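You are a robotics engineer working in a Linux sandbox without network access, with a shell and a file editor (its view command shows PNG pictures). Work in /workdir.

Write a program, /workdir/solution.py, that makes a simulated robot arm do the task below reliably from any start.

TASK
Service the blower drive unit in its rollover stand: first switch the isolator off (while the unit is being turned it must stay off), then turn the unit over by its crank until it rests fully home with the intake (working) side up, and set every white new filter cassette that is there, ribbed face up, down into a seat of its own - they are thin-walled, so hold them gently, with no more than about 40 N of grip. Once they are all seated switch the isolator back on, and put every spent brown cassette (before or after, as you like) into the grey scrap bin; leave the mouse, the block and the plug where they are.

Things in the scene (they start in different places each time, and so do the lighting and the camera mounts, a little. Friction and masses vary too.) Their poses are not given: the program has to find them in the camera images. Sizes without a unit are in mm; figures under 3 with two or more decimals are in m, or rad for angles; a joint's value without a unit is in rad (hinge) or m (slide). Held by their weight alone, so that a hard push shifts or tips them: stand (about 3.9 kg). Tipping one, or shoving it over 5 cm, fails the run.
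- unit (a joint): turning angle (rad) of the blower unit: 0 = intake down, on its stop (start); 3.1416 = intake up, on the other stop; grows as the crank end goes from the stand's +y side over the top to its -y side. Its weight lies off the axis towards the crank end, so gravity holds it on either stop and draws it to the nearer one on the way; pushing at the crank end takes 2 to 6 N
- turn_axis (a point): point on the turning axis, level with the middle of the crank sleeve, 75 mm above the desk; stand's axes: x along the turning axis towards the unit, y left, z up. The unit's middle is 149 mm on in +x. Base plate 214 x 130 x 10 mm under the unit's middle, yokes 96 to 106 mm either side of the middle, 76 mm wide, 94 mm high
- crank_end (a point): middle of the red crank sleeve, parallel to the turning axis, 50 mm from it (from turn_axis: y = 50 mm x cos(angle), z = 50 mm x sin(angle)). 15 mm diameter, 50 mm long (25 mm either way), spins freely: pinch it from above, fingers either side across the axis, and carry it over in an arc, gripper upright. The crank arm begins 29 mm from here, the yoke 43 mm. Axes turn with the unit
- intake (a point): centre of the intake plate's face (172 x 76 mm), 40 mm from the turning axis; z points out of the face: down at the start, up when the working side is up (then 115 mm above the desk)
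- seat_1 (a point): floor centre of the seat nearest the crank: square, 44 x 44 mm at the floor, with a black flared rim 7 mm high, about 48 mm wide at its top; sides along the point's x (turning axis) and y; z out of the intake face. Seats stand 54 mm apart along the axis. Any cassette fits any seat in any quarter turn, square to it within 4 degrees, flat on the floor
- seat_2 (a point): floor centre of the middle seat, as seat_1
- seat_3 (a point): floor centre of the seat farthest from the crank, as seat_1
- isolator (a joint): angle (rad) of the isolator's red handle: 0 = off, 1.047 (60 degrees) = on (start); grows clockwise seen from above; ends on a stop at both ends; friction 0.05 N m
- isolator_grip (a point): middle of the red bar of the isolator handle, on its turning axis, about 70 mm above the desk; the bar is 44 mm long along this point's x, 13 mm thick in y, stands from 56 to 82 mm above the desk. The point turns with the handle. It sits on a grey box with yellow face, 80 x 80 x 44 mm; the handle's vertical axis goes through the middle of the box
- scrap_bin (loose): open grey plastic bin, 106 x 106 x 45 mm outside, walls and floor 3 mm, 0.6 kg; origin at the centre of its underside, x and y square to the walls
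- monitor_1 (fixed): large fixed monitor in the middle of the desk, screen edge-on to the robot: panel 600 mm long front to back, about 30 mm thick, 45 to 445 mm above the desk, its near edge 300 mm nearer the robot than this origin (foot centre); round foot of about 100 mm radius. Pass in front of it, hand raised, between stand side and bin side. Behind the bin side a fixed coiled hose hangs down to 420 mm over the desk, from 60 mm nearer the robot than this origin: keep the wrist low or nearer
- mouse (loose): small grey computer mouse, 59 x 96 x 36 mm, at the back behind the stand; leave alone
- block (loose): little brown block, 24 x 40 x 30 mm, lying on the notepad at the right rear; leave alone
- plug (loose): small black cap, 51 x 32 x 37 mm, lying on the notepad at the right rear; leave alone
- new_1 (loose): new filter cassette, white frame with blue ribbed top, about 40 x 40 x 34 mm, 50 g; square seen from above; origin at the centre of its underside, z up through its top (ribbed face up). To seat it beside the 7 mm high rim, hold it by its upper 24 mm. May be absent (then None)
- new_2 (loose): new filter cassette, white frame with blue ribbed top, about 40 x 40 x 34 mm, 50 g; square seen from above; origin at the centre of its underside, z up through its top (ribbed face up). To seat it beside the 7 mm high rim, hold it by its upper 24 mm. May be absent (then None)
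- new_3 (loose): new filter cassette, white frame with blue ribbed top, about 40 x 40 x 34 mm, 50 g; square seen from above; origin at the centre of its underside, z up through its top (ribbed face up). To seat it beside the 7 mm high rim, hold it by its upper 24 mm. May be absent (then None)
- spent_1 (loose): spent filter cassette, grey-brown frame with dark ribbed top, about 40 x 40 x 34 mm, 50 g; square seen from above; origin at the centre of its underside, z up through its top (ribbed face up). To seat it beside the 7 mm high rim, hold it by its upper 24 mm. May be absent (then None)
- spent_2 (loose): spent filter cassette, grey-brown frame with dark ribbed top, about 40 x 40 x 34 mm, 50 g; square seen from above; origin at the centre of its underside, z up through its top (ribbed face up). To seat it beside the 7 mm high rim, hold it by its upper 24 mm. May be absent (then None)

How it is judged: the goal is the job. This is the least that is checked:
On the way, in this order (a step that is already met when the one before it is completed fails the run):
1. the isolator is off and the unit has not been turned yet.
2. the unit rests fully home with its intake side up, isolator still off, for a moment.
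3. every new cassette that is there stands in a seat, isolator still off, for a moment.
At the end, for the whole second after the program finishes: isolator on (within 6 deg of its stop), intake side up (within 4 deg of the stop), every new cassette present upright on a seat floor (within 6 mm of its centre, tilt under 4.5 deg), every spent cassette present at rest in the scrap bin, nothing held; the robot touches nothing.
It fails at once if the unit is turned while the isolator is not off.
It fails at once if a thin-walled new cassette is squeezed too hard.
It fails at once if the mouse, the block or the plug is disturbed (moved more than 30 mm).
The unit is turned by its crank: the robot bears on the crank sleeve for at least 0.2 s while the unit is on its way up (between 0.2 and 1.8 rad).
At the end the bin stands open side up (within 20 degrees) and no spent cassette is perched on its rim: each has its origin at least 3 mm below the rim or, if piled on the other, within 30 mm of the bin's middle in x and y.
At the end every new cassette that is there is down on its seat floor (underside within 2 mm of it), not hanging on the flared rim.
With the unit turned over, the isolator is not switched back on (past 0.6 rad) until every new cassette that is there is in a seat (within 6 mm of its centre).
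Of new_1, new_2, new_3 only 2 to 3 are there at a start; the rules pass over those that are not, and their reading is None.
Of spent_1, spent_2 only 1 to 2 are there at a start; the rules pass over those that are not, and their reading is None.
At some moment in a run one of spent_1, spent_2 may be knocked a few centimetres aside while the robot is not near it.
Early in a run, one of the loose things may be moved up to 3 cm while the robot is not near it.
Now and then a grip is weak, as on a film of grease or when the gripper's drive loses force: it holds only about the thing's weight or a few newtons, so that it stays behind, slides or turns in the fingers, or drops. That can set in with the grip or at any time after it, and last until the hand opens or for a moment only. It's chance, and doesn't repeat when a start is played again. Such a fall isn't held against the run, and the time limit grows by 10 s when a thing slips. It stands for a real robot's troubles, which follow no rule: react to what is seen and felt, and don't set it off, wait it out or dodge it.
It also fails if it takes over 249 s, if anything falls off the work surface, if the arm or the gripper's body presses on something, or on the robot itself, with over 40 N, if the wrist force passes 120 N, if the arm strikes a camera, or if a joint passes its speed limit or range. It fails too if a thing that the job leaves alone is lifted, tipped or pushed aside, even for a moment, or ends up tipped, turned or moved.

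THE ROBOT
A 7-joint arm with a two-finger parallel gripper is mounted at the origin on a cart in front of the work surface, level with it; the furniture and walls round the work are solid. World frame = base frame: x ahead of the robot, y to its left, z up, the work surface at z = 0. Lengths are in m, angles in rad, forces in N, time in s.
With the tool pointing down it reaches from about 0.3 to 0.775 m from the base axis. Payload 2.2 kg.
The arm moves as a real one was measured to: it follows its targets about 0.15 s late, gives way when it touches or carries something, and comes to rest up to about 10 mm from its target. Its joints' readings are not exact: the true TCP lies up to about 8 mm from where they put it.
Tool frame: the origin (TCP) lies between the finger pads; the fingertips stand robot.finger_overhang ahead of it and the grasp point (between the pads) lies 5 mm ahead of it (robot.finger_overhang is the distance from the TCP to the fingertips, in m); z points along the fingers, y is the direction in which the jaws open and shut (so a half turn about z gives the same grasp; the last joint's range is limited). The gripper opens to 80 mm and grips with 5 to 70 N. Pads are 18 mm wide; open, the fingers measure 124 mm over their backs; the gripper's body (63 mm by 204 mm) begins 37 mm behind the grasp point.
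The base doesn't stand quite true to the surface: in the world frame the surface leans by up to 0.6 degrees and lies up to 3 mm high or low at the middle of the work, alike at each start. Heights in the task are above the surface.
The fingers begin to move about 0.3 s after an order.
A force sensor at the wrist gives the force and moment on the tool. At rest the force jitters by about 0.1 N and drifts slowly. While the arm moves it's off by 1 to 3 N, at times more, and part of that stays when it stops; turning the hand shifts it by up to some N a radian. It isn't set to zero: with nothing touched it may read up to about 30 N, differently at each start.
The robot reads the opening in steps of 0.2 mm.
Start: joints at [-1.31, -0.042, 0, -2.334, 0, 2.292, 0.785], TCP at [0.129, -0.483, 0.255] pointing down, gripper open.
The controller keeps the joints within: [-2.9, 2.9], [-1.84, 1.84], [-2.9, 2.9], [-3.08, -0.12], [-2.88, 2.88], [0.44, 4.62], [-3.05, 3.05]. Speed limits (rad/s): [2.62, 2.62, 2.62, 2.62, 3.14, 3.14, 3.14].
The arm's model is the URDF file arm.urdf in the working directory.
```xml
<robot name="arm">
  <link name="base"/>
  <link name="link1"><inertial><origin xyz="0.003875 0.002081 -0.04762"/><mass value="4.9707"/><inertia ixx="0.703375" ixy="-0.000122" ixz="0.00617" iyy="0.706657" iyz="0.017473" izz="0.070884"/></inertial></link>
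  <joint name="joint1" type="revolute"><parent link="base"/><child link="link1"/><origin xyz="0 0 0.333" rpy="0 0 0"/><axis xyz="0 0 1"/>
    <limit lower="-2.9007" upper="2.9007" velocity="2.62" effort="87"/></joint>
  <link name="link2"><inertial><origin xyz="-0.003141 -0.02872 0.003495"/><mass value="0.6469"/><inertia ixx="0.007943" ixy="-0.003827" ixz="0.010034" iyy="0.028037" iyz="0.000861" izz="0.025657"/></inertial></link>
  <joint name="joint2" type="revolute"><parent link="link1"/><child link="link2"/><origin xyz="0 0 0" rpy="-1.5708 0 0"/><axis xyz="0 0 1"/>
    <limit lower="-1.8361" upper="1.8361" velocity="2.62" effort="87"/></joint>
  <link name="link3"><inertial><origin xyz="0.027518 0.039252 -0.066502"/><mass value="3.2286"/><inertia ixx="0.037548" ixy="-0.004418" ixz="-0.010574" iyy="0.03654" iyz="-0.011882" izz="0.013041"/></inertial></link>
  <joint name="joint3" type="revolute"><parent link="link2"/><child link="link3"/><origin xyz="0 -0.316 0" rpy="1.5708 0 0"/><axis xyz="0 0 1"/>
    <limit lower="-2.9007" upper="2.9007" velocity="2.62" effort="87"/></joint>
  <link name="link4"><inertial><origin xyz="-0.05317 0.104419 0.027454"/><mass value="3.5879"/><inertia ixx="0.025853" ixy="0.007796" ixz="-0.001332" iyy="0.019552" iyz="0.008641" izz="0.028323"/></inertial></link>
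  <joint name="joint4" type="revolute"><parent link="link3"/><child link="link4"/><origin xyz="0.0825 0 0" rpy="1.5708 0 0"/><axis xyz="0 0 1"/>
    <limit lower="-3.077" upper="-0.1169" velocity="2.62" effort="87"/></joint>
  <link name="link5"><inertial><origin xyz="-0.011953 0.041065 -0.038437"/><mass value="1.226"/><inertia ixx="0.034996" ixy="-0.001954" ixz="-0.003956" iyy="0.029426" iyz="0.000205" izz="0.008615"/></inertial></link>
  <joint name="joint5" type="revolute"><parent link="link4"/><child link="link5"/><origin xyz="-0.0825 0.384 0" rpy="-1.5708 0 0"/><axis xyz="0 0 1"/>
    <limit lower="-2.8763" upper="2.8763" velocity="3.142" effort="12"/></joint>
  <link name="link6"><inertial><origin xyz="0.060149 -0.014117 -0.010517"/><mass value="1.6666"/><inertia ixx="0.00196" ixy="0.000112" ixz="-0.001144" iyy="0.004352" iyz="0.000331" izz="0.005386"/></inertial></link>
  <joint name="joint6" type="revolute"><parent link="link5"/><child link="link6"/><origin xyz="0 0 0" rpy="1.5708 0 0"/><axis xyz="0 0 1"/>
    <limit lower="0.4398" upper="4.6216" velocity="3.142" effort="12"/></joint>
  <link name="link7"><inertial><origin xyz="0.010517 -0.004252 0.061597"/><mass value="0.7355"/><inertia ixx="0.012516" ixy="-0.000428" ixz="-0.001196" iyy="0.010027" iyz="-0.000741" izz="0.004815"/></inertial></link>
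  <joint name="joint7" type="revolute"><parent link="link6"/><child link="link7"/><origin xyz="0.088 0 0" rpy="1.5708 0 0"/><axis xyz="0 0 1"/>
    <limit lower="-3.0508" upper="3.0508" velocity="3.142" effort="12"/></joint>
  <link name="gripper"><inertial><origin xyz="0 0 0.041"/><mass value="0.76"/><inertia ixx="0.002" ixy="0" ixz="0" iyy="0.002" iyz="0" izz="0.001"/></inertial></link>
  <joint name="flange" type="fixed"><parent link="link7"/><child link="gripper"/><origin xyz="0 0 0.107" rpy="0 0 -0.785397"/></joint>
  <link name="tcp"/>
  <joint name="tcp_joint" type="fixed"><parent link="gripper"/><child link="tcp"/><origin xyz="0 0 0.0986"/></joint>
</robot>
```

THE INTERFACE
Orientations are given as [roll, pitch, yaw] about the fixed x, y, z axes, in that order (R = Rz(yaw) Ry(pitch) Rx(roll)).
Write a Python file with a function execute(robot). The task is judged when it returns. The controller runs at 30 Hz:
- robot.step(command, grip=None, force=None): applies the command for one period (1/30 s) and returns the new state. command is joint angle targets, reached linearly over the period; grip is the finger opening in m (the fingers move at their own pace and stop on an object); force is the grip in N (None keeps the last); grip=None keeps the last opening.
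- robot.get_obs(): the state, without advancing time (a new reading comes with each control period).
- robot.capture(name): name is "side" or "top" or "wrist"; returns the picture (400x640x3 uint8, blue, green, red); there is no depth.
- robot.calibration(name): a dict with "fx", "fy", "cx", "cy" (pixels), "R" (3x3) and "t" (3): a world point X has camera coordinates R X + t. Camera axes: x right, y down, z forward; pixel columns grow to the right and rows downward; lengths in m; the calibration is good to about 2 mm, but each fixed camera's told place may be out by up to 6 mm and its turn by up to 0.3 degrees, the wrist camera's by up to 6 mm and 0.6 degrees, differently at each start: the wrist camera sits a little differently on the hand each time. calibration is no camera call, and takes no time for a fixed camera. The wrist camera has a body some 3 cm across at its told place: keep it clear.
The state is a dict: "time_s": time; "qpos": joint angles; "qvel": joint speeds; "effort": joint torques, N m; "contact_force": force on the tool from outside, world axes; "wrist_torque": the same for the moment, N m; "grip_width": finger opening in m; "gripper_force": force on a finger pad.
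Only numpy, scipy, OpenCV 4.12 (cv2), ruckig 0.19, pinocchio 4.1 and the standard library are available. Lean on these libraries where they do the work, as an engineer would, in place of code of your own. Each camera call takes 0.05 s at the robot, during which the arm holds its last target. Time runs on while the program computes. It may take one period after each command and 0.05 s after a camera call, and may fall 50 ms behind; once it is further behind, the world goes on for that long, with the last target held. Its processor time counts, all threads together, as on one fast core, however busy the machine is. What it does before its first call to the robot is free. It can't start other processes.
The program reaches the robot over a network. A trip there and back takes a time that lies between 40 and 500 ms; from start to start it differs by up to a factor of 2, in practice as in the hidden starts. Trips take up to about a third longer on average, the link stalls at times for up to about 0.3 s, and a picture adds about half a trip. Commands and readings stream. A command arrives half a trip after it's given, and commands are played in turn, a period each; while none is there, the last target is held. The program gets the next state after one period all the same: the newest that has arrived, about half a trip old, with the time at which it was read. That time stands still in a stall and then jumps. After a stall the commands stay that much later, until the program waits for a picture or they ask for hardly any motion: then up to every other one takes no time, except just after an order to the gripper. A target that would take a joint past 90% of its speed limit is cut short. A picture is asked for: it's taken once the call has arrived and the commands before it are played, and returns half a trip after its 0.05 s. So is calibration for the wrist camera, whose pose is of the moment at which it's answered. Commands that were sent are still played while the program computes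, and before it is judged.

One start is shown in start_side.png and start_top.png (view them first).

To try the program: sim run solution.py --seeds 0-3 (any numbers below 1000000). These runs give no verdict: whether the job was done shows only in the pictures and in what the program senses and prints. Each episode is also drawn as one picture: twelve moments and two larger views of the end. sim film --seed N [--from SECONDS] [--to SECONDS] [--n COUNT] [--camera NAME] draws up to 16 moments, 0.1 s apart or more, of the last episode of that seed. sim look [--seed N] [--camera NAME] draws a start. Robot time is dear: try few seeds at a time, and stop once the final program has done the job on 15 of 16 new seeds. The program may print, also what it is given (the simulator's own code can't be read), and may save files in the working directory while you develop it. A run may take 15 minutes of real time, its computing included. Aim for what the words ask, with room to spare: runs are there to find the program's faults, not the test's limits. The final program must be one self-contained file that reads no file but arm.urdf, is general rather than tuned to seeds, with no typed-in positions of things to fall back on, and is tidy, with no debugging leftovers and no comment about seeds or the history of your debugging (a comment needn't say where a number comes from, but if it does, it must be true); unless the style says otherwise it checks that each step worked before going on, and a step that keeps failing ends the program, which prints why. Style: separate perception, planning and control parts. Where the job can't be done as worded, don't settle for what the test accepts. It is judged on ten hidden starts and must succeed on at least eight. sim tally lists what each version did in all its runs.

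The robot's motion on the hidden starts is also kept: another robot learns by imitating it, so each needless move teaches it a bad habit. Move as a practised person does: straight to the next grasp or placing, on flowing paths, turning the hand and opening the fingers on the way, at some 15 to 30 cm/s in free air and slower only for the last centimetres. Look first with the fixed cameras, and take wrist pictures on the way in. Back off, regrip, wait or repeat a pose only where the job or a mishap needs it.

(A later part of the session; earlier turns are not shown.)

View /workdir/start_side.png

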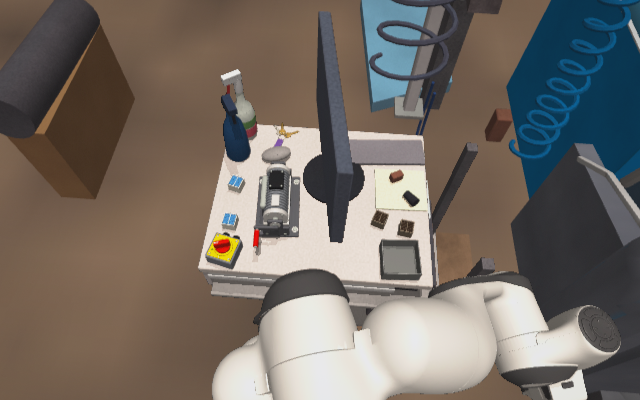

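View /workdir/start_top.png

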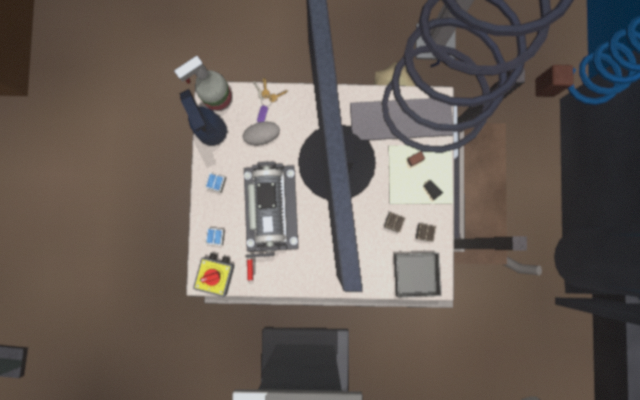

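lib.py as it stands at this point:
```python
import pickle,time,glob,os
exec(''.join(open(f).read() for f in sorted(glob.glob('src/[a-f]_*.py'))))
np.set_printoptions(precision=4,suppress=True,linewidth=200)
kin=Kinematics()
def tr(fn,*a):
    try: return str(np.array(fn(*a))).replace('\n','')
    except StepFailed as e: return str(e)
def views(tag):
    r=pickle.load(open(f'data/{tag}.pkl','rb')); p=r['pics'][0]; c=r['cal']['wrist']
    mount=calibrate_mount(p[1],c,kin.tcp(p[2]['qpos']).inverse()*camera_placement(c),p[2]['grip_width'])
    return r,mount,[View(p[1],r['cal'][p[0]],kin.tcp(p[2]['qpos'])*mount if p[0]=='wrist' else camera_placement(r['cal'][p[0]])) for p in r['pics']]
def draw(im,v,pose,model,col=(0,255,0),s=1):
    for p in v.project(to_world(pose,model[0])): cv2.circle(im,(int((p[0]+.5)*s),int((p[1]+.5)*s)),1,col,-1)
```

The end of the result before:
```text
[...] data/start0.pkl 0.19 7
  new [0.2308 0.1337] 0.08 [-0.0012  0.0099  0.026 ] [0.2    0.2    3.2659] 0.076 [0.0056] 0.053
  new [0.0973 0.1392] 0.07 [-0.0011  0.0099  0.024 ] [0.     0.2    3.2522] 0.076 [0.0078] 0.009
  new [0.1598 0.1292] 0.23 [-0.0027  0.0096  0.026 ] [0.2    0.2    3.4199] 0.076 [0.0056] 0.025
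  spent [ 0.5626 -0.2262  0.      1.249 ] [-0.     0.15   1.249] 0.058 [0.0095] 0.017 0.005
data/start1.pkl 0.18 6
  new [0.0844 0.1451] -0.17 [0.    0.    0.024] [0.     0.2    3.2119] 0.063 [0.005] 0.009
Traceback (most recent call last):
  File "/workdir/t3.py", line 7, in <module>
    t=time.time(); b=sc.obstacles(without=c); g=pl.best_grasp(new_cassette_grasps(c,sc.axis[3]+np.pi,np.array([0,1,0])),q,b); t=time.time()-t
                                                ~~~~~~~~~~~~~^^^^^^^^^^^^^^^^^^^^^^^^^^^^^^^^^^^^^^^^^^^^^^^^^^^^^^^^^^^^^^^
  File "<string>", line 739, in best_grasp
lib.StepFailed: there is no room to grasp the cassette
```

```bash
cd /workdir; cat > t4.py <<'E'
from lib import *
d=pickle.load(open('data/start1.pkl','rb'))
sc=Scene(*[View(*d[n],camera_placement(d[n][1])) for n in('top','side')]); pl=Planner(kin); q=np.array([0.3,0.3,0,-2.,0,2.3,-2])
c=sc.new[1]; b=sc.obstacles(without=c); print(to_local(sc.axis,c[:3]),c,sc.axis); print(b)
for g in new_cassette_grasps(c,sc.axis[3]+np.pi,np.array([0,1,0]))[-22:]:
    hs=[backed_off(g.hand,x) for x in (0,.02,.05)]
    cl=[pl.hand_clearance(hs,g.opening,r[None]).min() for r in b]
    print(g.hand[:3]-c[:3],g.hand[3:6],round(g.opening,3),round(min(cl),4),np.argmin(cl),round(pl.arm_clearance(hs,q,b),3))
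E
python t4.py
```

```text
[ 0.2239  0.1242 -0.075 ] [0.662 0.216 0.    1.344] [0.4476 0.0761 0.075  0.0716]
[[ 0.7328 -0.0566  0.245   0.1389  0.3     0.015   0.2   ]
 [ 0.652  -0.044  -0.05    0.      0.3     0.35    0.05  ]
 [ 0.5962  0.0868  0.007   0.0716  0.107   0.065   0.007 ]
 [ 0.5962  0.0868  0.047   0.0716  0.106   0.038   0.047 ]
 [ 0.5962  0.0868  0.0575  0.0716  0.086   0.038   0.0575]
 [ 0.4226  0.2242  0.0225 -0.0526  0.04    0.04    0.0225]
 [ 0.4386 -0.3233  0.0225 -0.0906  0.053   0.0015  0.0225]
 [ 0.4479 -0.2208  0.0225 -0.0906  0.053   0.0015  0.0225]
 [ 0.3919 -0.2674  0.0225 -0.0906  0.0015  0.053   0.0225]
 [ 0.4945 -0.2767  0.0225 -0.0906  0.0015  0.053   0.0225]
 [ 0.817   0.241   0.125   0.      0.064   0.048   0.125 ]
 [ 0.9058 -0.2166  0.02   -0.3218  0.0149  0.0118  0.02  ]
 [ 0.9099 -0.2759  0.02    0.5404  0.0164  0.0097  0.02  ]
 [ 0.744  -0.284   0.02   -0.3218  0.0092  0.0086  0.02  ]
 [ 0.6535 -0.3177  0.02    0.6202  0.0208  0.013   0.02  ]
 [ 0.8724 -0.3268  0.02    1.1361  0.0443  0.0121  0.02  ]
 [ 0.5214  0.2269  0.017   1.4711  0.02    0.02    0.017 ]
 [ 0.5689 -0.2145  0.017   1.3521  0.02    0.02    0.017 ]
 [ 0.5413 -0.2951  0.017   1.249   0.02    0.02    0.017 ]
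 [ 0.4226  0.2242  0.041  -0.0526  0.022   0.022   0.041 ]
 [ 0.4546  0.0766  0.0425  0.0716  0.035   0.0625  0.0425]]
[0.0031 0.0136 0.024 ] [0.     0.2    2.9148] 0.076 -0.0108 3 -0.017
[0.0031 0.0136 0.025 ] [0.1    0.2    2.9148] 0.076 -0.0057 3 -0.022
[0.0031 0.0136 0.026 ] [0.2    0.2    2.9148] 0.076 -0.0014 3 -0.027
[0.    0.    0.024] [0.     0.2    3.0848] 0.063 -0.0159 3 -0.015
[0.    0.    0.024] [0.     0.2    3.0848] 0.055 -0.0159 3 -0.015
[0.    0.    0.025] [0.1    0.2    3.0848] 0.063 -0.012 3 -0.016
[0.    0.    0.025] [0.1    0.2    3.0848] 0.055 -0.012 3 -0.016
[0.    0.    0.026] [0.2    0.2    3.0848] 0.063 -0.0071 3 -0.018
[0.    0.    0.026] [0.2    0.2    3.0848] 0.055 -0.0071 3 -0.018
[0.0003 0.005  0.024 ] [0.     0.2    3.0848] 0.073 -0.0115 3 -0.015
[0.0003 0.005  0.024 ] [0.     0.2    3.0848] 0.065 -0.0115 3 -0.015
[0.0003 0.005  0.025 ] [0.1    0.2    3.0848] 0.073 -0.0071 3 -0.017
[0.0003 0.005  0.025 ] [0.1    0.2    3.0848] 0.065 -0.0071 3 -0.017
[0.0003 0.005  0.026 ] [0.2    0.2    3.0848] 0.073 -0.0022 3 -0.018
[0.0003 0.005  0.026 ] [0.2    0.2    3.0848] 0.065 -0.0022 3 -0.018
[0.0006 0.01   0.024 ] [0.     0.2    3.0848] 0.075 -0.0067 4 -0.016
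[0.0006 0.01   0.025 ] [0.1    0.2    3.0848] 0.075 -0.0025 3 -0.017
[0.0006 0.01   0.026 ] [0.2    0.2    3.0848] 0.075 0.0001 3 -0.018
[0.    0.    0.024] [-0.     0.2    1.344] 0.056 -0.0137 10 -0.001
[0.    0.    0.024] [-0.     0.2    1.344] 0.048 -0.0137 10 -0.001
[0.    0.    0.024] [0.     0.2    4.4856] 0.056 -0.022 10 -inf
[0.    0.    0.024] [0.     0.2    4.4856] 0.048 -0.022 10 -inf
```

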